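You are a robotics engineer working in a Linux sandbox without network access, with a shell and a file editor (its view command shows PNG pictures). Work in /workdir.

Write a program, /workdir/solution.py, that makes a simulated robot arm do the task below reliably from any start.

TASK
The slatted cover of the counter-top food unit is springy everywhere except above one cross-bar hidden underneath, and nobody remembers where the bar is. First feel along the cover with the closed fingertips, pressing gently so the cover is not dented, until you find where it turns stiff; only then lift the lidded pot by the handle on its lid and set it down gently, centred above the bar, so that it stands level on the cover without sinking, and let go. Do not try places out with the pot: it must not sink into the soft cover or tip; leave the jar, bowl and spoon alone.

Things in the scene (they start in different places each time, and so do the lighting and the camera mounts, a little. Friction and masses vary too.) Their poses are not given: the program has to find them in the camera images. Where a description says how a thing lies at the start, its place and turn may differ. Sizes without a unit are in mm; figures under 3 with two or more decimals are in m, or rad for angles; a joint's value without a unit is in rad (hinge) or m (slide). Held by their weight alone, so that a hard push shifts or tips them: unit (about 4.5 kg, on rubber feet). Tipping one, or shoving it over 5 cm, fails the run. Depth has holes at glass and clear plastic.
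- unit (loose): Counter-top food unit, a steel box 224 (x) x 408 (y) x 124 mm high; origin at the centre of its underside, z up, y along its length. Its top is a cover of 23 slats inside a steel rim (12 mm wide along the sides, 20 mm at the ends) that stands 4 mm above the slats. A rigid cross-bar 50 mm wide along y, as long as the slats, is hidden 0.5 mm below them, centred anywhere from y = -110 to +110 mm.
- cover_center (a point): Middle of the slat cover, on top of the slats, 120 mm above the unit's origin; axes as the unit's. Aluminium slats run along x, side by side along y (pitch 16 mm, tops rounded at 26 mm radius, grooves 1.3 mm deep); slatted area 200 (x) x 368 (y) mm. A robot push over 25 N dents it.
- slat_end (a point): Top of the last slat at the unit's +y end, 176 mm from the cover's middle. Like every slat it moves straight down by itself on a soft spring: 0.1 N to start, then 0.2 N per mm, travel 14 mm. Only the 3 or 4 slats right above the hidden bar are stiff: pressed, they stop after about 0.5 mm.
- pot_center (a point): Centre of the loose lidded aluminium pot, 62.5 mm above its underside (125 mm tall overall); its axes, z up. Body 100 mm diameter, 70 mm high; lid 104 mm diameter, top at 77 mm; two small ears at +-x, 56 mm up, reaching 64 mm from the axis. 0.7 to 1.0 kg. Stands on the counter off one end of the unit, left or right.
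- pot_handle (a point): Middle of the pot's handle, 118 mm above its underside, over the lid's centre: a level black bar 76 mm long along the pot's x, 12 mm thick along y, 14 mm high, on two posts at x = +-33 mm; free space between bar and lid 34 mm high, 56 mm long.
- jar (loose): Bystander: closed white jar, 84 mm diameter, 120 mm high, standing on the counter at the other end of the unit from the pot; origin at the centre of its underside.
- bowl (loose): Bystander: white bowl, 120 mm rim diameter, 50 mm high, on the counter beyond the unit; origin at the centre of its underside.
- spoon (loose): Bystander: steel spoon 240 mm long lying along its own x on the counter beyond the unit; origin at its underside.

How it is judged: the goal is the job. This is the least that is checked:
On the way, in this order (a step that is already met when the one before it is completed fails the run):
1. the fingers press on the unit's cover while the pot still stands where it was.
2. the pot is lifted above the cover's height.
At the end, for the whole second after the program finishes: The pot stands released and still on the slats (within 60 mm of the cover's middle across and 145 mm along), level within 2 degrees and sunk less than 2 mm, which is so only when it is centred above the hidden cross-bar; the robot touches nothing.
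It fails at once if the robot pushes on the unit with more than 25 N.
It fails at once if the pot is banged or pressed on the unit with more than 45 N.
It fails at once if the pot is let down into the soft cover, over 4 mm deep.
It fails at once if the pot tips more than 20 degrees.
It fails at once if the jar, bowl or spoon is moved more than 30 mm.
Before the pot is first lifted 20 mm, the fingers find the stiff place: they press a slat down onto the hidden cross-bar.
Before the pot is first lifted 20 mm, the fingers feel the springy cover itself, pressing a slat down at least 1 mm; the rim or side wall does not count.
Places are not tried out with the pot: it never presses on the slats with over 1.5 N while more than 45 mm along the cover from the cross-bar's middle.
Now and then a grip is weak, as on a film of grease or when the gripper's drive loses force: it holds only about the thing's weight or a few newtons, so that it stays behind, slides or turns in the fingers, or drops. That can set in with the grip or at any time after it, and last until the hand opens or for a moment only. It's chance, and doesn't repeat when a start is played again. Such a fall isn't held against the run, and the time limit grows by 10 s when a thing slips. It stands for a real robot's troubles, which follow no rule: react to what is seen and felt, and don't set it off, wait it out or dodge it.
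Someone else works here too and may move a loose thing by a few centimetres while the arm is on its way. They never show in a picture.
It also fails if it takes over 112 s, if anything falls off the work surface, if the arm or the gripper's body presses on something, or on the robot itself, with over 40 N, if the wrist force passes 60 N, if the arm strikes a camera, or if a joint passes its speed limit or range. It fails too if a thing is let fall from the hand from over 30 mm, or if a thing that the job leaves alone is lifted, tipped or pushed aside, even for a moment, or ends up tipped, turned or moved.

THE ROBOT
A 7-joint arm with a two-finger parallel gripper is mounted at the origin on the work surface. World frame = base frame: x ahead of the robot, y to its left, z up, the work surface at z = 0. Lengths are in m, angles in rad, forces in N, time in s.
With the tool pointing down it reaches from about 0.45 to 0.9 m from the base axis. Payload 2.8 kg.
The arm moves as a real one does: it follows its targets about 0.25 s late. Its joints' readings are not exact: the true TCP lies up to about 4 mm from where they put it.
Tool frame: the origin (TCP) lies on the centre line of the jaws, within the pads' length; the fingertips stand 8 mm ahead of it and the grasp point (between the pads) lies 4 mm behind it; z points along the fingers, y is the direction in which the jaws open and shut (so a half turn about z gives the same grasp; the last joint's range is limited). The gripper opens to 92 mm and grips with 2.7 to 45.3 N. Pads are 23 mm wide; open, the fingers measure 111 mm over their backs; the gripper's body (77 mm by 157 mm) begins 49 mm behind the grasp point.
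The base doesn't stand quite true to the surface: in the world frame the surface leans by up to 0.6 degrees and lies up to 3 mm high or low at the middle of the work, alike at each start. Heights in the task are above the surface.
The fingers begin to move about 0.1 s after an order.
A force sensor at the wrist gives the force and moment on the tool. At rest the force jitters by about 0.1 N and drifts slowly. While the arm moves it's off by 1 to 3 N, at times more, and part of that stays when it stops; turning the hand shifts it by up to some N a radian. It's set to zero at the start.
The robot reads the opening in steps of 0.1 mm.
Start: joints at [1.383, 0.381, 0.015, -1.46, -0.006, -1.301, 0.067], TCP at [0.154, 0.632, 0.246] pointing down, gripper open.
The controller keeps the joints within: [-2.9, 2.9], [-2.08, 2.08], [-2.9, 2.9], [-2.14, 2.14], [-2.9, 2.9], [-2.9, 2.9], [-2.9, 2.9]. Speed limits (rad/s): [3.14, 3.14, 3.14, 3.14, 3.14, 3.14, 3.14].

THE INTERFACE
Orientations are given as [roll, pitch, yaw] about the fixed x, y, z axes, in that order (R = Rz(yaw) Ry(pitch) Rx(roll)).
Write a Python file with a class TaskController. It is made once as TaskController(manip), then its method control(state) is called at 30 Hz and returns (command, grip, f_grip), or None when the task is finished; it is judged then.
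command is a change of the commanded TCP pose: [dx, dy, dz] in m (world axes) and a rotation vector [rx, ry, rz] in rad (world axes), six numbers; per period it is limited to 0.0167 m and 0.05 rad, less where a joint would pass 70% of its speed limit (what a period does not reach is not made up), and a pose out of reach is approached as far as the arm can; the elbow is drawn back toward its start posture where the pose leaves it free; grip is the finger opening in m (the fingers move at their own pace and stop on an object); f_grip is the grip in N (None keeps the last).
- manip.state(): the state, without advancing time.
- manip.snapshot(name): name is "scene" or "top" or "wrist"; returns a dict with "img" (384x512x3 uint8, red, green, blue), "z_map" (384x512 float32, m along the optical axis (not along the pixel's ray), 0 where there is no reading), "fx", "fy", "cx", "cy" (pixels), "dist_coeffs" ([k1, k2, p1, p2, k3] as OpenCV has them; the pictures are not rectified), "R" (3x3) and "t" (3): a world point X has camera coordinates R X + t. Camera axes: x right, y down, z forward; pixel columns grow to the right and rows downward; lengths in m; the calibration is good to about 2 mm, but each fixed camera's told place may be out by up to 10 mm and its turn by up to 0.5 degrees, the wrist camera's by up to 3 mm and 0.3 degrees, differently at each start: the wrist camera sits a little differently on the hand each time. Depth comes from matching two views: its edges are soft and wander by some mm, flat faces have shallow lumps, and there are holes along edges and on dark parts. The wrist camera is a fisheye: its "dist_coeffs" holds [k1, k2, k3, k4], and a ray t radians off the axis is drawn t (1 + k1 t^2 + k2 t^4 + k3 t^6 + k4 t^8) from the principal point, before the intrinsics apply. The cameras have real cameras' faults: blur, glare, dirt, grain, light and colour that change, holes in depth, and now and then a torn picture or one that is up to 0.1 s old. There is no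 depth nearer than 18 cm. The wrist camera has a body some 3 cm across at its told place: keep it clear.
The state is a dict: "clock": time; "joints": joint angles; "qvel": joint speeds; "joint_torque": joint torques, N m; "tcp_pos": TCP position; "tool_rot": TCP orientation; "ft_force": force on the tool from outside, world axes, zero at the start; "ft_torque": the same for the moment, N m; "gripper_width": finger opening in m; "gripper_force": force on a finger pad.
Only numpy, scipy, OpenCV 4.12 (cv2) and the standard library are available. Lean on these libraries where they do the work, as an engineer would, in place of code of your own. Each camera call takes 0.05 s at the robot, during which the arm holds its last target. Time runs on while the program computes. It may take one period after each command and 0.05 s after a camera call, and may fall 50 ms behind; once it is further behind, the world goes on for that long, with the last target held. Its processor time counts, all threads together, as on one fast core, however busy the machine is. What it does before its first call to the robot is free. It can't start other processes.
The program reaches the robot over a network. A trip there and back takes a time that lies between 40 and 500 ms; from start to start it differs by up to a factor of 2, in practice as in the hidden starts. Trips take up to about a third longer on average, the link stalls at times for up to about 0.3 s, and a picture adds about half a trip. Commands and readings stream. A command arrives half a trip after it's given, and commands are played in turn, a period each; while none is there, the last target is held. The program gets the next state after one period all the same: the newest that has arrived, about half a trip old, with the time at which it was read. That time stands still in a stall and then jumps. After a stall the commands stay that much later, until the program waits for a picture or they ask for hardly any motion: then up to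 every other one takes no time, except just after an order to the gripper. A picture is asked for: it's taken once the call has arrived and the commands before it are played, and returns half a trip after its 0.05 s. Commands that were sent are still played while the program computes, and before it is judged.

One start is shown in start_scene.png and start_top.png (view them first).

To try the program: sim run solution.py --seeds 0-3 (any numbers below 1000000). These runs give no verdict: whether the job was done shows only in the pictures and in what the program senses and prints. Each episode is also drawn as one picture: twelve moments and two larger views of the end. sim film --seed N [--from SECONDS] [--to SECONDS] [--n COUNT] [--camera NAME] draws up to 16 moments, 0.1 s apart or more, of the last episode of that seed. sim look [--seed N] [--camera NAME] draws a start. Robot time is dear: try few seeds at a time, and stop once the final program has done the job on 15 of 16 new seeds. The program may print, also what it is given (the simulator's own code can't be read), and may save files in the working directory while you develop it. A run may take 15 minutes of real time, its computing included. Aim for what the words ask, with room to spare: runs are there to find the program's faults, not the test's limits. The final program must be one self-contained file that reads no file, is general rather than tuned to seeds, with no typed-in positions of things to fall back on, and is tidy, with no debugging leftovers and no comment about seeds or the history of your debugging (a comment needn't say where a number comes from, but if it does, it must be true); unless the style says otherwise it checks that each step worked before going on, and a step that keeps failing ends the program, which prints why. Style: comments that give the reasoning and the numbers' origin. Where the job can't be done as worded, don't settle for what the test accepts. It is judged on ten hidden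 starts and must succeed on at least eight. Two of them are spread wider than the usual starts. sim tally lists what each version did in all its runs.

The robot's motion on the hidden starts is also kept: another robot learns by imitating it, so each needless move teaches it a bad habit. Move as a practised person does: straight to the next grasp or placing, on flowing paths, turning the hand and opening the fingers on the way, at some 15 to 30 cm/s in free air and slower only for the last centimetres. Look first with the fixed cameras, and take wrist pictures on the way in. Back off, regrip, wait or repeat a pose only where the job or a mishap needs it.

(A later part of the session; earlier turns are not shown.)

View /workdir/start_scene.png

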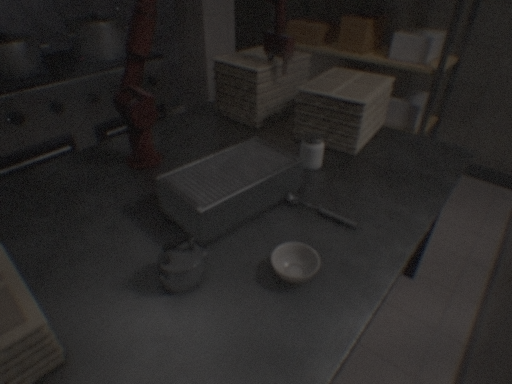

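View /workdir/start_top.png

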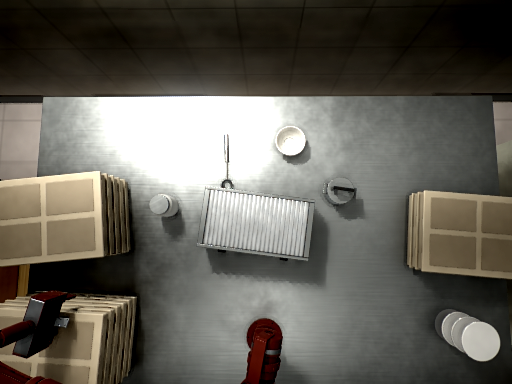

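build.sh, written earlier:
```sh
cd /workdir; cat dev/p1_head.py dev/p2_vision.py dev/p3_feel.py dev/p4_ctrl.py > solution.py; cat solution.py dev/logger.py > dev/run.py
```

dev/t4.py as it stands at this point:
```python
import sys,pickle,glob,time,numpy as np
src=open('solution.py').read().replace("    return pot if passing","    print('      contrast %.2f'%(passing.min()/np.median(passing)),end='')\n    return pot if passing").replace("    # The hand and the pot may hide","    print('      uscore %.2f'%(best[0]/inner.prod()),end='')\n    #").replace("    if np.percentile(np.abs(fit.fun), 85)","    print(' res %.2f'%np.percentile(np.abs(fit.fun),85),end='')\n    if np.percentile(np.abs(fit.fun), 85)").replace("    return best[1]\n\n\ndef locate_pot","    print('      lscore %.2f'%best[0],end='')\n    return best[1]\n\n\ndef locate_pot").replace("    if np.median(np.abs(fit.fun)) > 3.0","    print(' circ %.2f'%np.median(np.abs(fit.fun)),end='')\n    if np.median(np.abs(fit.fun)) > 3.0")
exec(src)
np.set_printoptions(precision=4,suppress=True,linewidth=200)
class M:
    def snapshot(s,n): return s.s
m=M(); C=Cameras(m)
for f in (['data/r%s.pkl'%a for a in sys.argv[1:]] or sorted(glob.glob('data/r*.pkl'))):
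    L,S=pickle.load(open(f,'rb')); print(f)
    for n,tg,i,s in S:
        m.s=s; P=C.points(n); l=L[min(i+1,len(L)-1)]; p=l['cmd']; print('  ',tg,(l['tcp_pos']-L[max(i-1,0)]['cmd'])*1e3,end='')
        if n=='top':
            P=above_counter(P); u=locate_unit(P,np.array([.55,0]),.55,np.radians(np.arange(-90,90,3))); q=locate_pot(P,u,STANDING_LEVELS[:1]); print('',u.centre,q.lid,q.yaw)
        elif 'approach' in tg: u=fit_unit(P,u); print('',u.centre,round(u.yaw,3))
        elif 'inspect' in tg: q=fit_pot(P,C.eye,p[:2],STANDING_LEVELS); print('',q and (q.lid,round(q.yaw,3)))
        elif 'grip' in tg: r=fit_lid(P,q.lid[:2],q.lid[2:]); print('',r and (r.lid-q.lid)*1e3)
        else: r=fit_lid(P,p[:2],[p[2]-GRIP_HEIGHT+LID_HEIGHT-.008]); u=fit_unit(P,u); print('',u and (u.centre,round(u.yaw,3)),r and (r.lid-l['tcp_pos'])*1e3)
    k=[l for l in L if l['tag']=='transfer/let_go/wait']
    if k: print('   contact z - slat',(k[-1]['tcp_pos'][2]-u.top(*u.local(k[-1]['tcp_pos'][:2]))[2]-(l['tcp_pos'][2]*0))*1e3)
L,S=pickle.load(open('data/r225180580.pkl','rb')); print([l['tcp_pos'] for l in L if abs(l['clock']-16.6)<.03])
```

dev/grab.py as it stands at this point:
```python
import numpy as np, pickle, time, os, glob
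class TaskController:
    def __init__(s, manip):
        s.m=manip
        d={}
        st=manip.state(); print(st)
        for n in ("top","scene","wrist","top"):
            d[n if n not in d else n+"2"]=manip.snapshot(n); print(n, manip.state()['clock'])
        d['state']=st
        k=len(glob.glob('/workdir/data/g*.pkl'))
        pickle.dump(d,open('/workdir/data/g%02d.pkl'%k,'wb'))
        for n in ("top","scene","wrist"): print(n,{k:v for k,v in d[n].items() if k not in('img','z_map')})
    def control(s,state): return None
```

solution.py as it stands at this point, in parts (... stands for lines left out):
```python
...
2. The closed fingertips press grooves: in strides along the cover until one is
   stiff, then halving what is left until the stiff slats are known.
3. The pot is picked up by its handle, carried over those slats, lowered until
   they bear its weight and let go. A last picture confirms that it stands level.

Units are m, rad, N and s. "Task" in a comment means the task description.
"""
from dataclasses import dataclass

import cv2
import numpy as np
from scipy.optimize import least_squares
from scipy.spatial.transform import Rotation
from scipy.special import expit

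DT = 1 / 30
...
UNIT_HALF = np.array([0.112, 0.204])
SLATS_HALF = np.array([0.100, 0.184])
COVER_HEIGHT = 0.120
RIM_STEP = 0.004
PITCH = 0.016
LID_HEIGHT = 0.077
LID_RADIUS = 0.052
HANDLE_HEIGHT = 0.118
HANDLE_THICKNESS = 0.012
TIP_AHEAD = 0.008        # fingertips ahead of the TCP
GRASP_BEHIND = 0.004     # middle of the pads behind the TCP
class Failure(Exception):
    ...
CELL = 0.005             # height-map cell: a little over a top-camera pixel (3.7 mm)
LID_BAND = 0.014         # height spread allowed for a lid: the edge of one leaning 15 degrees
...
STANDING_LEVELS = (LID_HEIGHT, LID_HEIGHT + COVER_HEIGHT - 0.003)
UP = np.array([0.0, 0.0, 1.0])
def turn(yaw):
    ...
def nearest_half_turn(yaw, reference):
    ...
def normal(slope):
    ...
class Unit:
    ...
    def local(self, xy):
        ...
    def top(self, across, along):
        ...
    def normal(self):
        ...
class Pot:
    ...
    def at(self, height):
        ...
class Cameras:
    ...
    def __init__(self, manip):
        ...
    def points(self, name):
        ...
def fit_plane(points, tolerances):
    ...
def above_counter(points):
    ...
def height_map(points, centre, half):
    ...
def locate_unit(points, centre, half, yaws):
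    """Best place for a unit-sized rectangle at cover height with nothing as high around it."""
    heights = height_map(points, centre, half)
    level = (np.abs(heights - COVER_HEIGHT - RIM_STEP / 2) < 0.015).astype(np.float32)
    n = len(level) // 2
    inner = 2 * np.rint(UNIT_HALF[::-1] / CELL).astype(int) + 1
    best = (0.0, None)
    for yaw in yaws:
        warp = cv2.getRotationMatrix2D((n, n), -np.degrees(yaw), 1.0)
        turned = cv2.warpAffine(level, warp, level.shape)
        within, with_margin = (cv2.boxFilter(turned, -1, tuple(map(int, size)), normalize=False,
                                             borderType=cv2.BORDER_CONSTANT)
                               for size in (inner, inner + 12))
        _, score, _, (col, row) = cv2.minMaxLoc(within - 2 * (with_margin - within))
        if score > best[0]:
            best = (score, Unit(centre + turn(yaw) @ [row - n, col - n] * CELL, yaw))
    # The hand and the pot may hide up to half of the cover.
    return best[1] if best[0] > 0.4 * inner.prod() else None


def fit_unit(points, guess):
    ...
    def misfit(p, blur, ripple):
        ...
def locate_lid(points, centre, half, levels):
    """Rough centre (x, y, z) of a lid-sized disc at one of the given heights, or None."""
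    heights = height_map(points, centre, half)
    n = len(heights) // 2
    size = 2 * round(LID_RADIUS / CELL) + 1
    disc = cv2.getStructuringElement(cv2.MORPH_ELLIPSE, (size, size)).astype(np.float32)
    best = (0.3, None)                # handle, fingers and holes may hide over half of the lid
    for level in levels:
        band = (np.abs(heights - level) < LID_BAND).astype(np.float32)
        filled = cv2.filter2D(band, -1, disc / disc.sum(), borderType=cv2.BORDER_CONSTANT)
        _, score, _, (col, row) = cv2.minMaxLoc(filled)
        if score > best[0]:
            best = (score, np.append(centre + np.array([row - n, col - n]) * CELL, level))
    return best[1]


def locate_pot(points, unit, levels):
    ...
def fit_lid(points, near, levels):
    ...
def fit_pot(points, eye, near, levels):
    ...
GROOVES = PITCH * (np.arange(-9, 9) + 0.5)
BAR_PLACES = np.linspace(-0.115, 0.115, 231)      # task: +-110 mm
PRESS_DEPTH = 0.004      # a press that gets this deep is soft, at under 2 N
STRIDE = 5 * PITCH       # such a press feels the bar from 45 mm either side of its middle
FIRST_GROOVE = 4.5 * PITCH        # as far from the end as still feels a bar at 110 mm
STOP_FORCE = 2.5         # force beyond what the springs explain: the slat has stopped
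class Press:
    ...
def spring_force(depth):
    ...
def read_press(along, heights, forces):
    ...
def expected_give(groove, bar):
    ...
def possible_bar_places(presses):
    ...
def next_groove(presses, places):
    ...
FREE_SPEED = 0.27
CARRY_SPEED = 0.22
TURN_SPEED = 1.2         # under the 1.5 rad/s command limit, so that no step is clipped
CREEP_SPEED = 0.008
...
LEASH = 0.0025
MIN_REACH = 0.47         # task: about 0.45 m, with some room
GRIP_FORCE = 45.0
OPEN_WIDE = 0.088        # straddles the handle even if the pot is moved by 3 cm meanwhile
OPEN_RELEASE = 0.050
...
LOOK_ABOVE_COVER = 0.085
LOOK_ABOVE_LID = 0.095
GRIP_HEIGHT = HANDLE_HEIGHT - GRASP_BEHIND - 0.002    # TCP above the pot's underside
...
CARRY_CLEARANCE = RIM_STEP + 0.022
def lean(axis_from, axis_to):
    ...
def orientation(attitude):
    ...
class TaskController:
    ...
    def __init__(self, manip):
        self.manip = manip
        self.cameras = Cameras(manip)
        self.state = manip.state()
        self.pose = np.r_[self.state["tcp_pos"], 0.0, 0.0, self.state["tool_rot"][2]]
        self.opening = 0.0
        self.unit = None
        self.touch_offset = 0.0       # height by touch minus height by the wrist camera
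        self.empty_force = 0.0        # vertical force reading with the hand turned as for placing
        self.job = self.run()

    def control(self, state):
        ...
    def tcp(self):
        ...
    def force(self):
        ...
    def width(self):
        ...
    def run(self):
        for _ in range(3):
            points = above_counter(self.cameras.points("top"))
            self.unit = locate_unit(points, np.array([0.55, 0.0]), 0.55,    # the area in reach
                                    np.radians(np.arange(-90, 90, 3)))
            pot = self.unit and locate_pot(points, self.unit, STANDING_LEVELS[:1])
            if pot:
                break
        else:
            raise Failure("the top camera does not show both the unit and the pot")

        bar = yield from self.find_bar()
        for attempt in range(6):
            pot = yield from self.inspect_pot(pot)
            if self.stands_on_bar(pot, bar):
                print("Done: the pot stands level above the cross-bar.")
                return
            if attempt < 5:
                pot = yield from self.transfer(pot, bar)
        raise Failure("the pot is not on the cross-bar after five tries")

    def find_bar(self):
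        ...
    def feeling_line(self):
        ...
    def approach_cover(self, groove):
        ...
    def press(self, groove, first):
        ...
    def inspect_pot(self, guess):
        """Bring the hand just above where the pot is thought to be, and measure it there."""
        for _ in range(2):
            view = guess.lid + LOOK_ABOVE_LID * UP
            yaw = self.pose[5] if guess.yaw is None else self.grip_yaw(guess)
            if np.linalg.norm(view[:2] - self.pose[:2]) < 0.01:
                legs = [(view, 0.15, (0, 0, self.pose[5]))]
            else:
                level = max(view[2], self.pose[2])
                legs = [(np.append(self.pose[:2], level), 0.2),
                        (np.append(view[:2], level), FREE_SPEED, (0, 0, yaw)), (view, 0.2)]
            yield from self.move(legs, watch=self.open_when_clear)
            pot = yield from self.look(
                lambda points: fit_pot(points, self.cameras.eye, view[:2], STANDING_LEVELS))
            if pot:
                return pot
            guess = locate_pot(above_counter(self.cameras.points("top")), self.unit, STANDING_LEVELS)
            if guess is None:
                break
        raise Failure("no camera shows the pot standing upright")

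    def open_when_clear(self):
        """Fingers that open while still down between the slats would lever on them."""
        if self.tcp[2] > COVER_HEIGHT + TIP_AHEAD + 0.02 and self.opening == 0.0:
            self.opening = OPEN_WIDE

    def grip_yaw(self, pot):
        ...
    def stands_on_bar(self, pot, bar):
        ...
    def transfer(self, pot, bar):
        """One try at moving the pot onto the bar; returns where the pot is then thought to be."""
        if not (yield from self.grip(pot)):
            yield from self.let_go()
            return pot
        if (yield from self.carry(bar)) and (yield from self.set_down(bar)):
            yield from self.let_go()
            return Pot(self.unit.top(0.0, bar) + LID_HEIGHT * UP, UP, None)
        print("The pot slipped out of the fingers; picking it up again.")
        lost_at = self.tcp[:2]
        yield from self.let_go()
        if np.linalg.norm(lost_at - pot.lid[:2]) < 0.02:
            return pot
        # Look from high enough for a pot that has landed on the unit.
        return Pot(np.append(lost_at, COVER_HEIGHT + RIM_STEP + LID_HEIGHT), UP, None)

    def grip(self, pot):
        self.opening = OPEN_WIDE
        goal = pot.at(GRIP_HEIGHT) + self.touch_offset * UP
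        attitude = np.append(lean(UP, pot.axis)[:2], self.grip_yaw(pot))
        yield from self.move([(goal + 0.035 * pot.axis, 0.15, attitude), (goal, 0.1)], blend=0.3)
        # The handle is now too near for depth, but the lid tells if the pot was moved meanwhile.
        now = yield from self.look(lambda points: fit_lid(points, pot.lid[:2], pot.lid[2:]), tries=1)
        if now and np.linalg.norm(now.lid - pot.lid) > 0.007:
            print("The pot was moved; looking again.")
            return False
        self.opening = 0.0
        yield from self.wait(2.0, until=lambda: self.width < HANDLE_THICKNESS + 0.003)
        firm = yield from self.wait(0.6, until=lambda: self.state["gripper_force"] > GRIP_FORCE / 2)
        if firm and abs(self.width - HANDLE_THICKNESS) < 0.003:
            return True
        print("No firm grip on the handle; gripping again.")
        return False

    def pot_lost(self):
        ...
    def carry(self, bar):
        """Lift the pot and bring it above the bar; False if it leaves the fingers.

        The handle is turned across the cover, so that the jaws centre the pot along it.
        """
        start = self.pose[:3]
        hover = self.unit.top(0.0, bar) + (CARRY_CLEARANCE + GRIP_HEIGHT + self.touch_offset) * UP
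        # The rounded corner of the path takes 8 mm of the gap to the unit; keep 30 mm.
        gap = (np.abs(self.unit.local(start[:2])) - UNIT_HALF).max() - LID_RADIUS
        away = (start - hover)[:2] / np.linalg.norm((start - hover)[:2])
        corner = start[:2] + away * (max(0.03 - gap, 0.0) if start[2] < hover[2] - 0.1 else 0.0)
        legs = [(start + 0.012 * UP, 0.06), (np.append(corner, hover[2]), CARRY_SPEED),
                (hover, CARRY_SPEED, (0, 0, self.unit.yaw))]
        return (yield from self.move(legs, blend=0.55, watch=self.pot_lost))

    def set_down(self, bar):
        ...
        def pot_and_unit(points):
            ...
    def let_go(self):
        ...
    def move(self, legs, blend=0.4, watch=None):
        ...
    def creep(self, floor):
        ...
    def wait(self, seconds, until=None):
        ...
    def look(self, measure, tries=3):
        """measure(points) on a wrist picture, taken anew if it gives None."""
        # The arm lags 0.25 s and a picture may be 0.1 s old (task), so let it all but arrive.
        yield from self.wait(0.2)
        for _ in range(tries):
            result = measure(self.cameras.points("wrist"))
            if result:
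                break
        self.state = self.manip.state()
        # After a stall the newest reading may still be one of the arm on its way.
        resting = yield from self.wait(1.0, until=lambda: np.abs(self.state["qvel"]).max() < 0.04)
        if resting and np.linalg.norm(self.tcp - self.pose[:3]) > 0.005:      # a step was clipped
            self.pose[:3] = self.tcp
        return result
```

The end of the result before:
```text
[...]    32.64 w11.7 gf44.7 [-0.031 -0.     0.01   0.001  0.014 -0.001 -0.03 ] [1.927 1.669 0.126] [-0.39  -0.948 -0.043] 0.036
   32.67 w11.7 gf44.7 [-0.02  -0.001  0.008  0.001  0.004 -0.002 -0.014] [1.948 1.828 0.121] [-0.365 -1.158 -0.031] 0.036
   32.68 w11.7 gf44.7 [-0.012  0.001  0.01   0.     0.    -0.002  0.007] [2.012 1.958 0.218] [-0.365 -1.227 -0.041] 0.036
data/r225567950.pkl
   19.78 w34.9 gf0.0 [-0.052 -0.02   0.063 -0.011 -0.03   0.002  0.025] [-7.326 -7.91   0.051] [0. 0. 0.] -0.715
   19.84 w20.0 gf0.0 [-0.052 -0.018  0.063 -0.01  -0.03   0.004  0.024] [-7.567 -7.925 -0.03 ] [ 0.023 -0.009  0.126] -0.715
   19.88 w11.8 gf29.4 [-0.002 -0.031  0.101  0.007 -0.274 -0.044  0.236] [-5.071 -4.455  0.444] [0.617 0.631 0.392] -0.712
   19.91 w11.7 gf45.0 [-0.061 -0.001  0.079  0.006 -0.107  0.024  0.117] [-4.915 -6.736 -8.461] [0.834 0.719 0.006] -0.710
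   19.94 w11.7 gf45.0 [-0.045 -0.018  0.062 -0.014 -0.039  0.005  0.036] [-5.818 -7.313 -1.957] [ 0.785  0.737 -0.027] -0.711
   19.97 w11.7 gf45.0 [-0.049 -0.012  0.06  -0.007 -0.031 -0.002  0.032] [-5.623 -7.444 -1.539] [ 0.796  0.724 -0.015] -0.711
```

```bash
cd /workdir; cat > dev/t5.py <<'E'
import sys,pickle,glob,numpy as np
src=open('solution.py').read().replace("    return best[1]\n\n\ndef locate_pot","    print(' lscore %.2f'%best[0],end='')\n    return best[1]\n\n\ndef locate_pot").replace("best = (0.3, None)","best = (0.0, None)").replace("    # The hand and the pot may hide","    print(' uscore %.2f'%(best[0]/inner.prod()),end='')\n    #")
exec(src)
np.set_printoptions(precision=3,suppress=True,linewidth=200)
class M:
    def snapshot(s,n): return s.s[n]
m=M(); C=Cameras(m)
for f in sorted(glob.glob('data/g*.pkl')):
    m.s=pickle.load(open(f,'rb'))
    for n in ('top','scene'):
        P=above_counter(C.points(n)); print(f,n,end='')
        u=locate_unit(P,np.array([.55,0]),.55,np.radians(np.arange(-90,90,3))); q=locate_pot(P,u,STANDING_LEVELS[:1]); print('',u.centre,'%.2f'%u.yaw,q.lid,q.yaw and round(q.yaw,2),end=' | without:')
        Q=P[np.linalg.norm(P[:,:2]-q.lid[:2],axis=1)>.08]; r=locate_pot(Q,u,STANDING_LEVELS[:1]); r2=locate_pot(Q,u,STANDING_LEVELS); print('',r.lid,r2.lid)
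E
python3 dev/t5.py
```

```text
data/g00.pkl top uscore 0.91 lscore 0.65 [0.565 0.07 ] 0.00 [ 0.54  -0.42   0.077] 0.56 | without: lscore 0.07 lscore 0.07 [0.525 0.355 0.077] [0.525 0.355 0.077]
data/g00.pkl scene uscore 0.80 lscore 0.61 [0.565 0.075] 0.00 [ 0.54  -0.415  0.077] 0.6 | without: lscore 0.04 lscore 0.07 [0.65  0.09  0.077] [0.435 0.53  0.194]
data/g01.pkl top uscore 0.91 lscore 0.67 [0.556 0.086] 0.10 [ 0.576 -0.304  0.077] 1.24 | without: lscore 0.08 lscore 0.08 [0.496 0.356 0.077] [0.496 0.356 0.077]
data/g01.pkl scene uscore 0.79 lscore 0.57 [0.546 0.085] 0.10 [ 0.571 -0.3    0.077] 1.29 | without: lscore 0.04 lscore 0.08 [0.491 0.38  0.077] [0.126 0.695 0.194]
data/g02.pkl top uscore 0.95 lscore 0.71 [0.425 0.06 ] 0.00 [0.41  0.42  0.077] 1.51 | without: lscore 0.06 lscore 0.06 [ 0.465 -0.35   0.077] [ 0.465 -0.35   0.077]
data/g02.pkl scene uscore 0.77 lscore 0.49 [0.445 0.045] 0.00 [0.43  0.39  0.077] 1.54 | without: lscore 0.08 lscore 0.08 [ 0.475 -0.365  0.077] [ 0.475 -0.365  0.077]
data/g03.pkl top uscore 0.92 lscore 0.72 [ 0.525 -0.01 ] 0.00 [ 0.495 -0.335  0.077] 1.08 | without: lscore 0.06 lscore 0.06 [0.5   0.34  0.077] [0.5   0.34  0.077]
data/g03.pkl scene uscore 0.79 lscore 0.62 [ 0.53 -0.02] 0.00 [ 0.5   -0.345  0.077] 1.12 | without: lscore 0.10 lscore 0.10 [0.52  0.315 0.077] [0.52  0.315 0.077]
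data/g04.pkl top uscore 0.91 lscore 0.65 [ 0.585 -0.04 ] 0.00 [0.525 0.39  0.077] 0.34 | without: lscore 0.05 lscore 0.05 [ 0.415 -0.57   0.077] [ 0.415 -0.57   0.077]
data/g04.pkl scene uscore 0.85 lscore 0.53 [ 0.587 -0.043] 0.05 [0.522 0.387 0.077] 0.49 | without: lscore 0.05 lscore 0.08 [ 0.512 -0.388  0.077] [0.562 0.582 0.194]
data/g05.pkl top uscore 0.92 lscore 0.69 [ 0.458 -0.08 ] 0.10 [0.548 0.305 0.077] 0.65 | without: lscore 0.06 lscore 0.06 [ 0.533 -0.39   0.077] [ 0.533 -0.39   0.077]
data/g05.pkl scene uscore 0.81 lscore 0.61 [ 0.458 -0.085] 0.10 [0.548 0.3   0.077] 0.57 | without: lscore 0.06 lscore 0.06 [ 0.543 -0.395  0.077] [0.383 0.55  0.194]
```

```bash
cd /workdir; python3 - <<'E'
def rep(s,a,b):
    assert a in s,a
    return s.replace(a,b)
s=open('dev/p4_ctrl.py').read()
i=s.index("        # After a stall the newest"); j=s.index("        return result")
s=s[:i]+'''        # A reading may be late; if the arm stays off its target, a step was clipped on the way.
        if not (yield from self.wait(1.0, until=lambda: distance(self.tcp, self.pose[:3]) < 0.004)):
            self.pose[:3] = self.tcp
'''+s[j:]
s=rep(s,'''        for _ in range(3):
            points = above_counter(self.cameras.points("top"))''','''        for camera in ("top", "scene", "top"):        # glare can blind one of them
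            points = above_counter(self.cameras.points(camera))''')
s=rep(s,"the top camera does not show both","no fixed camera shows both")
s=rep(s,'''            guess = locate_pot(above_counter(self.cameras.points("top")), self.unit, STANDING_LEVELS)
            if guess is None:
''','''            guess = self.search_pot("scene") or self.search_pot("top")    # the arm may hide it
            if guess is None:
''')
s=rep(s,'''    def open_when_clear''','''    def search_pot(self, camera):
        return locate_pot(above_counter(self.cameras.points(camera)), self.unit, STANDING_LEVELS)

    def open_when_clear''')
s=rep(s,'''        self.opening = 0.0
        yield from self.wait(2.0, until=lambda: self.width < HANDLE_THICKNESS + 0.003)
''','''        # At their own 0.25 m/s the fingers jolt the wrist, so they ease in over the last bit.
        self.opening = HANDLE_THICKNESS + 0.014
        yield from self.wait(0.3)
        while self.opening > HANDLE_THICKNESS - 0.004:
            self.opening -= 0.05 * DT
            yield self.pose
        self.opening = 0.0
        yield from self.wait(2.0, until=lambda: self.width < HANDLE_THICKNESS + 0.003)
''')
s=s.replace("np.linalg.norm(view[:2] - self.pose[:2])","distance(view[:2], self.pose[:2])").replace("np.linalg.norm(lost_at - pot.lid[:2])","distance(lost_at, pot.lid[:2])").replace("np.linalg.norm(now.lid - pot.lid)","distance(now.lid, pot.lid)").replace("np.linalg.norm((start - hover)[:2])","distance(start[:2], hover[:2])")
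open('dev/p4_ctrl.py','w').write(s)
s=open('dev/p1_head.py').read()
s=rep(s,"from dataclasses import dataclass\n","from dataclasses import dataclass\nfrom math import dist as distance\n"); open('dev/p1_head.py','w').write(s)
E
sh dev/build.sh; cat solution.py | sed -n '/^# -* acting/,$p'; awk 'length>100' solution.py; sim run dev/run.py --seeds 30-33
```

```text
# ------------------------------------------------------------------ acting

FREE_SPEED = 0.27
CARRY_SPEED = 0.22
TURN_SPEED = 1.2         # under the 1.5 rad/s command limit, so that no step is clipped
CREEP_SPEED = 0.008
# Readings come too late to stop a push, so near contact the target may lead the measured
# height by only this much. The arm yields 3 to 6 N/mm (measured), which bounds the force.
LEASH = 0.0025
MIN_REACH = 0.47         # task: about 0.45 m, with some room
GRIP_FORCE = 45.0
OPEN_WIDE = 0.088        # straddles the handle even if the pot is moved by 3 cm meanwhile
OPEN_RELEASE = 0.050
# The wrist camera is 135 mm behind the TCP and has no depth within 18 cm.
LOOK_ABOVE_COVER = 0.085
LOOK_ABOVE_LID = 0.095
GRIP_HEIGHT = HANDLE_HEIGHT - GRASP_BEHIND - 0.002    # TCP above the pot's underside
# The handle can slide 21 mm down the pads before it drops; even then the pot clears the rim.
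CARRY_CLEARANCE = RIM_STEP + 0.022


def lean(axis_from, axis_to):
    """Rotation vector about a level axis that turns one near-upright axis into another."""
    return np.cross(axis_from, axis_to) * [1, 1, 0]


def orientation(attitude):
    """Tool orientation for (lean about x, lean about y, yaw); no lean points straight down."""
    return (Rotation.from_rotvec([attitude[0], attitude[1], 0.0])
            * Rotation.from_euler("xyz", [np.pi, 0.0, attitude[2]]))


class TaskController:
    """The job is a generator that yields one target pose (position, attitude) per period."""

    def __init__(self, manip):
        self.manip = manip
        self.cameras = Cameras(manip)
        self.state = manip.state()
        self.pose = np.r_[self.state["tcp_pos"], 0.0, 0.0, self.state["tool_rot"][2]]
        self.opening = 0.0
        self.unit = None
        self.touch_offset = 0.0       # height by touch minus height by the wrist camera
        self.empty_force = 0.0        # vertical force reading with the hand turned as for placing
        self.job = self.run()

    def control(self, state):
        self.state = state
        try:
            pose = next(self.job)
        except StopIteration:
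            return None
        except Failure as why:
            print(f"Stopped: {why}.")
            return None
        rotation = orientation(pose[3:]) * orientation(self.pose[3:]).inv()
        command = np.r_[pose[:3] - self.pose[:3], rotation.as_rotvec()]
        self.pose = pose
        return command, self.opening, GRIP_FORCE

    @property
    def tcp(self):
        return self.state["tcp_pos"]

    @property
    def force(self):
        return self.state["ft_force"][2]

    @property
    def width(self):
        return self.state["gripper_width"]

    # ---- the job

    def run(self):
        for camera in ("top", "scene", "top"):        # glare can blind one of them
            points = above_counter(self.cameras.points(camera))
            self.unit = locate_unit(points, np.array([0.55, 0.0]), 0.55,    # the area in reach
                                    np.radians(np.arange(-90, 90, 3)))
            pot = self.unit and locate_pot(points, self.unit, STANDING_LEVELS[:1])
            if pot:
                break
        else:
            raise Failure("no fixed camera shows both the unit and the pot")

        bar = yield from self.find_bar()
        for attempt in range(6):
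            pot = yield from self.inspect_pot(pot)
            if self.stands_on_bar(pot, bar):
                print("Done: the pot stands level above the cross-bar.")
                return
            if attempt < 5:
                pot = yield from self.transfer(pot, bar)
        raise Failure("the pot is not on the cross-bar after five tries")

    def find_bar(self):
        """Feel along the cover; returns the bar's position along the unit."""
        groove = np.sign(self.unit.local(self.tcp[:2])[1]) * FIRST_GROOVE    # the nearer end
        yield from self.approach_cover(groove)

        presses = []
        for count in range(1, 15):
            presses.append((yield from self.press(groove, first=count == 1)))
            self.touch_offset = np.mean([press.onset for press in presses[-2:]])
            places = possible_bar_places(presses)
            if not len(places):
                print("The presses contradict each other; feeling along the cover again.")
                groove = -np.sign(groove) * FIRST_GROOVE
                presses = []
                continue
            groove = next_groove(presses, places)
            if groove is None and np.ptp(places) <= 0.020:
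                print(f"Cross-bar at {1e3 * places.mean():+.0f} mm (+-{500 * np.ptp(places):.0f}) "
                      f"along the cover, after {count} presses.")
                return places.mean()
            if groove is None:
                break
        raise Failure("the presses do not single out the cross-bar")

    def feeling_line(self):
        """Offset across the cover at which to press: the middle, unless that is out of reach."""
        outward = self.unit.centre @ turn(self.unit.yaw)[:, 0]
        return np.clip(MIN_REACH - outward, 0.0, SLATS_HALF[0] - 0.03)

    def approach_cover(self, groove):
        rough = self.unit
        xy = rough.centre + turn(rough.yaw) @ [self.feeling_line(), groove]
        view = np.append(xy, COVER_HEIGHT + LOOK_ABOVE_COVER)
        # Up first, and down only in the second half: there is clutter as high as the resting hand.
        raised = self.pose[:3] + 0.06 * UP
        halfway = np.append((raised[:2] + xy) / 2, raised[2])
        yield from self.move([(raised, FREE_SPEED), (halfway, FREE_SPEED, (0, 0, rough.yaw)),
                              (view, FREE_SPEED)], blend=0.5)
        self.unit = yield from self.look(lambda points: fit_unit(points, rough))
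        if self.unit is None:
            raise Failure("the wrist camera does not show the cover")
        self.empty_force = self.force

    def press(self, groove, first):
        seen = self.unit.top(self.feeling_line(), groove) + TIP_AHEAD * UP
        spot = seen + self.touch_offset * UP
        # Before the first touch the cover's height rests on the camera's mount (task: 3 mm).
        doubt = 0.005 if first else 0.001
        hop = spot + 0.014 * UP
        if first:
            legs = [(hop, 0.2, (0, 0, self.unit.yaw))]
        else:
            legs = [(np.append(self.pose[:2], hop[2]), 0.08), (hop, 0.2)]
        yield from self.move(legs + [(spot + (doubt + 0.001) * UP, 0.045)], blend=0.25)

        samples = {}                  # by clock, as a stalled link repeats its last reading
        for _ in range(round(8 / DT)):
            offset = self.tcp - spot
            if np.hypot(*offset[:2]) < 0.005 and offset[2] < doubt + 0.004:
                samples[self.state["clock"]] = (self.tcp[2] - seen[2], self.force)
                press = read_press(groove, *np.array(list(samples.values())).T)
                if press:
                    self.pose[:2] = self.tcp[:2]      # sideways the arm has long settled
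                    return press
            if offset[2] < -doubt - 2 * PRESS_DEPTH:
                break
            yield self.creep(min(self.tcp[2], spot[2] + doubt) - LEASH)
        yield from self.move([(self.pose[:3] + 0.04 * UP, 0.1)])
        raise Failure("the fingers did not feel the cover where it was seen")

    def inspect_pot(self, guess):
        """Bring the hand just above where the pot is thought to be, and measure it there."""
        for _ in range(2):
            view = guess.lid + LOOK_ABOVE_LID * UP
            yaw = self.pose[5] if guess.yaw is None else self.grip_yaw(guess)
            if distance(view[:2], self.pose[:2]) < 0.01:
                legs = [(view, 0.15, (0, 0, self.pose[5]))]
            else:
                level = max(view[2], self.pose[2])
                legs = [(np.append(self.pose[:2], level), 0.2),
                        (np.append(view[:2], level), FREE_SPEED, (0, 0, yaw)), (view, 0.2)]
            yield from self.move(legs, watch=self.open_when_clear)
            pot = yield from self.look(
                lambda points: fit_pot(points, self.cameras.eye, view[:2], STANDING_LEVELS))
            if pot:
                return pot
            guess = self.search_pot("scene") or self.search_pot("top")    # the arm may hide it
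            if guess is None:
                break
        raise Failure("no camera shows the pot standing upright")

    def search_pot(self, camera):
        return locate_pot(above_counter(self.cameras.points(camera)), self.unit, STANDING_LEVELS)

    def open_when_clear(self):
        """Fingers that open while still down between the slats would lever on them."""
        if self.tcp[2] > COVER_HEIGHT + TIP_AHEAD + 0.02 and self.opening == 0.0:
            self.opening = OPEN_WIDE

    def grip_yaw(self, pot):
        """The nearer of the two grips, unless the last joint (+-2.9 rad) would near its limit."""
        yaw = nearest_half_turn(pot.yaw, self.pose[5])
        bearing = np.arctan2(pot.lid[1], pot.lid[0])
        return yaw if abs(yaw - bearing) < 2.6 else nearest_half_turn(yaw, bearing)

    def stands_on_bar(self, pot, bar):
        """Level within 2 degrees and sunk under 2 mm (task), and within 10 mm of the bar."""
        foot = pot.at(0.0)
        across, along = self.unit.local(foot[:2])
        return (abs(across) < 0.05 and abs(along - bar) < 0.010
                and abs(foot[2] - self.unit.top(across, along)[2]) < 0.002
                and np.linalg.norm(lean(pot.axis, self.unit.normal)) < np.radians(2))

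    def transfer(self, pot, bar):
        """One try at moving the pot onto the bar; returns where the pot is then thought to be."""
        if not (yield from self.grip(pot)):
            yield from self.let_go()
            return pot
        if (yield from self.carry(bar)) and (yield from self.set_down(bar)):
            yield from self.let_go()
            return Pot(self.unit.top(0.0, bar) + LID_HEIGHT * UP, UP, None)
        print("The pot slipped out of the fingers; picking it up again.")
        lost_at = self.tcp[:2]
        yield from self.let_go()
        if distance(lost_at, pot.lid[:2]) < 0.02:
            return pot
        # Look from high enough for a pot that has landed on the unit.
        return Pot(np.append(lost_at, COVER_HEIGHT + RIM_STEP + LID_HEIGHT), UP, None)

    def grip(self, pot):
        self.opening = OPEN_WIDE
        goal = pot.at(GRIP_HEIGHT) + self.touch_offset * UP
        attitude = np.append(lean(UP, pot.axis)[:2], self.grip_yaw(pot))
        yield from self.move([(goal + 0.035 * pot.axis, 0.15, attitude), (goal, 0.1)], blend=0.3)
        # The handle is now too near for depth, but the lid tells if the pot was moved meanwhile.
        now = yield from self.look(lambda points: fit_lid(points, pot.lid[:2], pot.lid[2:]), tries=1)
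        if now and distance(now.lid, pot.lid) > 0.007:
            print("The pot was moved; looking again.")
            return False
        # At their own 0.25 m/s the fingers jolt the wrist, so they ease in over the last bit.
        self.opening = HANDLE_THICKNESS + 0.014
        yield from self.wait(0.3)
        while self.opening > HANDLE_THICKNESS - 0.004:
            self.opening -= 0.05 * DT
            yield self.pose
        self.opening = 0.0
        yield from self.wait(2.0, until=lambda: self.width < HANDLE_THICKNESS + 0.003)
        firm = yield from self.wait(0.6, until=lambda: self.state["gripper_force"] > GRIP_FORCE / 2)
        if firm and abs(self.width - HANDLE_THICKNESS) < 0.003:
            return True
        print("No firm grip on the handle; gripping again.")
        return False

    def pot_lost(self):
        return self.width < HANDLE_THICKNESS / 2

    def carry(self, bar):
        """Lift the pot and bring it above the bar; False if it leaves the fingers.

        The handle is turned across the cover, so that the jaws centre the pot along it.
        """
        start = self.pose[:3]
        hover = self.unit.top(0.0, bar) + (CARRY_CLEARANCE + GRIP_HEIGHT + self.touch_offset) * UP
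        # The rounded corner of the path takes 8 mm of the gap to the unit; keep 30 mm.
        gap = (np.abs(self.unit.local(start[:2])) - UNIT_HALF).max() - LID_RADIUS
        away = (start - hover)[:2] / distance(start[:2], hover[:2])
        corner = start[:2] + away * (max(0.03 - gap, 0.0) if start[2] < hover[2] - 0.1 else 0.0)
        legs = [(start + 0.012 * UP, 0.06), (np.append(corner, hover[2]), CARRY_SPEED),
                (hover, CARRY_SPEED, (0, 0, self.unit.yaw))]
        return (yield from self.move(legs, blend=0.55, watch=self.pot_lost))

    def set_down(self, bar):
        """Lower the pot until the bar bears it; False if it has left the fingers."""
        # One picture shows both how the pot hangs and where the unit now is, so that the
        # camera's own error cancels. The lid is sought lower, too, in case it has slid.
        def pot_and_unit(points):
            hanging = fit_lid(points, self.pose[:2], [self.pose[2] - GRIP_HEIGHT + LID_HEIGHT - 0.008])
            unit = hanging and fit_unit(points, self.unit)
            return unit and (hanging, unit)

        seen = yield from self.look(pot_and_unit)
        weight = self.empty_force - self.force
        if self.pot_lost() or weight < 3.0:           # task: at least 0.7 kg
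            return False
        if seen is None:
            raise Failure("the wrist camera does not show the pot above the cover")
        pot, self.unit = seen
        righting = lean(pot.axis, self.unit.normal)
        goal = self.unit.top(0.0, bar) + Rotation.from_rotvec(righting).apply(self.tcp - pot.at(0.0))
        attitude = self.pose[3:] + righting
        midway = np.append(goal[:2], (self.pose[2] + goal[2]) / 2)
        yield from self.move([(midway, 0.06, attitude), (goal + 0.003 * UP, 0.04)], blend=0.3)

        # Stiff slats take the weight within 1 mm; soft ones would bear only 1.3 N per mm.
        for _ in range(round(6 / DT)):
            if self.pot_lost():
                return False
            if self.empty_force - self.force < 0.4 * weight:
                return True
            if self.tcp[2] < goal[2] - 0.0025:
                break
            yield self.creep(np.clip(self.tcp[2], goal[2] - 0.002, goal[2] + 0.001) - LEASH)
        yield from self.move([(self.pose[:3] + 0.02 * UP, 0.1)])
        raise Failure("the cover does not bear the pot where the bar was felt")

    def let_go(self):
        self.opening = max(self.opening, OPEN_RELEASE)
        if not (yield from self.wait(2.5, until=lambda: self.width > 0.018)):
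            raise Failure("the fingers do not open")

    # ---- motion

    def move(self, legs, blend=0.4, watch=None):
        """Follow legs of (position, speed[, attitude]) without stopping between them.

        Averaging the steps over blend seconds rounds the corners and eases start and stop.
        watch is called every period; if it returns True the move ends and returns False.
        """
        steps, start = [], self.pose
        for position, speed, *attitude in legs:
            end = np.r_[position, attitude[0] if attitude else start[3:]]
            way = end - start
            seconds = max(np.linalg.norm(way[:3]) / speed, np.linalg.norm(way[3:]) / TURN_SPEED)
            count = max(int(np.ceil(seconds / DT)), 1)
            steps += [way / count] * count
            start = end
        window = np.hanning(round(blend / DT) + 2)[1:-1]
        for step in np.apply_along_axis(np.convolve, 0, steps, window / window.sum()):
            if watch and watch():
                return False
            yield self.pose + step
        return True

    def creep(self, floor):
        """The next pose on a slow way down to floor."""
        pose = self.pose.copy()
        pose[2] = np.clip(floor, pose[2] - CREEP_SPEED * DT, pose[2])
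        return pose

    def wait(self, seconds, until=None):
        """Hold still; returns True as soon as until() holds."""
        for _ in range(round(seconds / DT)):
            if until and until():
                return True
            yield self.pose
        return False

    def look(self, measure, tries=3):
        """measure(points) on a wrist picture, taken anew if it gives None."""
        # The arm lags 0.25 s and a picture may be 0.1 s old (task), so let it all but arrive.
        yield from self.wait(0.2)
        for _ in range(tries):
            result = measure(self.cameras.points("wrist"))
            if result:
                break
        self.state = self.manip.state()
        # A reading may be late; if the arm stays off its target, a step was clipped on the way.
        if not (yield from self.wait(1.0, until=lambda: distance(self.tcp, self.pose[:3]) < 0.004)):
            self.pose[:3] = self.tcp
        return result
        now = yield from self.look(lambda points: fit_lid(points, pot.lid[:2], pot.lid[2:]), tries=1)
            hanging = fit_lid(points, self.pose[:2], [self.pose[2] - GRIP_HEIGHT + LID_HEIGHT - 0.008])
        goal = self.unit.top(0.0, bar) + Rotation.from_rotvec(righting).apply(self.tcp - pot.at(0.0))
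seed 30: ran (30.01 s, 0.53 s of it while the program computed)
  peaks (forces smoothed over 0.04 s; joint_speed as a share of its limit): {'wrist_N': 12.4, 'joint_speed': 0.23}
  printed:
      press 72 onset 0.50 give 0.40 STOP -> 31..113
      press 24 onset 0.41 give 4.10 soft -> 68..113
      press 136 onset 0.55 give 4.20 soft -> 68..92
      press 120 onset 1.00 give 1.80 STOP -> 77..90
      press 40 onset 1.03 give 2.20 STOP -> 79..83
    Cross-bar at +81 mm (+-2) along the cover, after 5 presses.
      t=19.3 pot [ 0.5084 -0.3931  0.0747] yaw -1.15 across 26.1 along-bar -424.7 h -118.95 tilt 0.47
      t=28.6 pot [0.4711 0.0292 0.198 ] yaw 0.05 across 4.8 along-bar -0.8 h -0.56 tilt 0.07
    Done: the pot stands level above the cross-bar.
      log 225957010 unit Unit(centre=array([ 0.46994339, -0.05023356]), yaw=np.float64(0.03917222661845376), plane=array([0.0081875 , 0.01045073, 0.12065736]))
seed 31: ran (33.87 s, 0.65 s of it while the program computed)
  peaks (forces smoothed over 0.04 s; joint_speed as a share of its limit): {'wrist_N': 12.78, 'joint_speed': 0.25}; upsets: ['pot was moved 18 mm at 21.0 s']
  printed:
      press 72 onset -2.81 give 4.20 soft -> -115..28
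      press -8 onset -3.38 give 0.40 STOP -> -49..28
      press -56 onset -3.65 give 0.40 STOP -> -47..-15
      press -72 onset -3.71 give 1.00 STOP -> -45..-30
      press 8 onset -3.01 give 4.20 soft -> -46..-36
    Cross-bar at -41 mm (+-5) along the cover, after 5 presses.
      t=22.0 pot [0.5895 0.4108 0.0854] yaw -0.47 across 75.5 along-bar 446.7 h -118.17 tilt 0.32
      t=32.5 pot [ 0.5632 -0.0386  0.2011] yaw 0.09 across -2.6 along-bar 3.7 h -1.06 tilt 0.06
    Done: the pot stands level above the cross-bar.
      log 225962188 unit Unit(centre=array([ 0.56162808, -0.00113547]), yaw=np.float64(0.11577863767787731), plane=array([0.00352998, 0.00168426, 0.12523976]))
seed 32: ran (31.59 s, 0.63 s of it while the program computed)
  peaks (forces smoothed over 0.04 s; joint_speed as a share of its limit): {'wrist_N': 12.23, 'joint_speed': 0.28}
  printed:
      press 72 onset -1.56 give 0.60 STOP -> 30..114
      press 120 onset -1.73 give 0.40 STOP -> 80..112
      press 136 onset -1.42 give 0.80 STOP -> 96..112
      press 56 onset -1.49 give 4.20 soft -> 100..112
    Cross-bar at +106 mm (+-6) along the cover, after 4 presses.
      t=18.5 pot [ 0.4679 -0.407   0.0768] yaw 0.56 across 70.2 along-bar -619.5 h -117.83 tilt 0.49
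      t=30.2 pot [0.4248 0.2212 0.2018] yaw -0.07 across -1.6 along-bar 6.1 h -0.49 tilt 0.07
    Done: the pot stands level above the cross-bar.
      log 225959530 unit Unit(centre=array([0.42160688, 0.11009349]), yaw=np.float64(-0.0465882823394962), plane=array([0.00470577, 0.01217678, 0.12389665]))
seed 33: ran (26.55 s, 0.69 s of it while the program computed)
  peaks (forces smoothed over 0.04 s; joint_speed as a share of its limit): {'wrist_N': 11.8, 'joint_speed': 0.23}; upsets: ['pot was moved 18 mm at 14.9 s']
  printed:
      press 72 onset 0.64 give 4.10 soft -> -115..28
      press -8 onset 1.91 give 3.90 STOP -> -56..-51
      press -56 onset 0.70 give 0.40 STOP -> -54..-50
    Cross-bar at -52 mm (+-2) along the cover, after 3 presses.
      t=15.7 pot [ 0.5716 -0.3972  0.0748] yaw -0.30 across 25.7 along-bar -251.4 h -119.98 tilt 0.25
      t=25.1 pot [ 0.5166 -0.1477  0.1964] yaw 0.07 across -2.1 along-bar 3.5 h -0.39 tilt 0.15
    Done: the pot stands level above the cross-bar.
      log 225953430 unit Unit(centre=array([ 0.51371116, -0.09890345]), yaw=np.float64(0.1084476146060804), plane=array([0.00556596, 0.00611815, 0.12005533]))
seed 30 drawn, picture: /workdir/pics/film_20_30.png
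seed 31 drawn, picture: /workdir/pics/film_20_31.png
seed 32 drawn, picture: /workdir/pics/film_20_32.png
seed 33 drawn, picture: /workdir/pics/film_20_33.png
4 run
```

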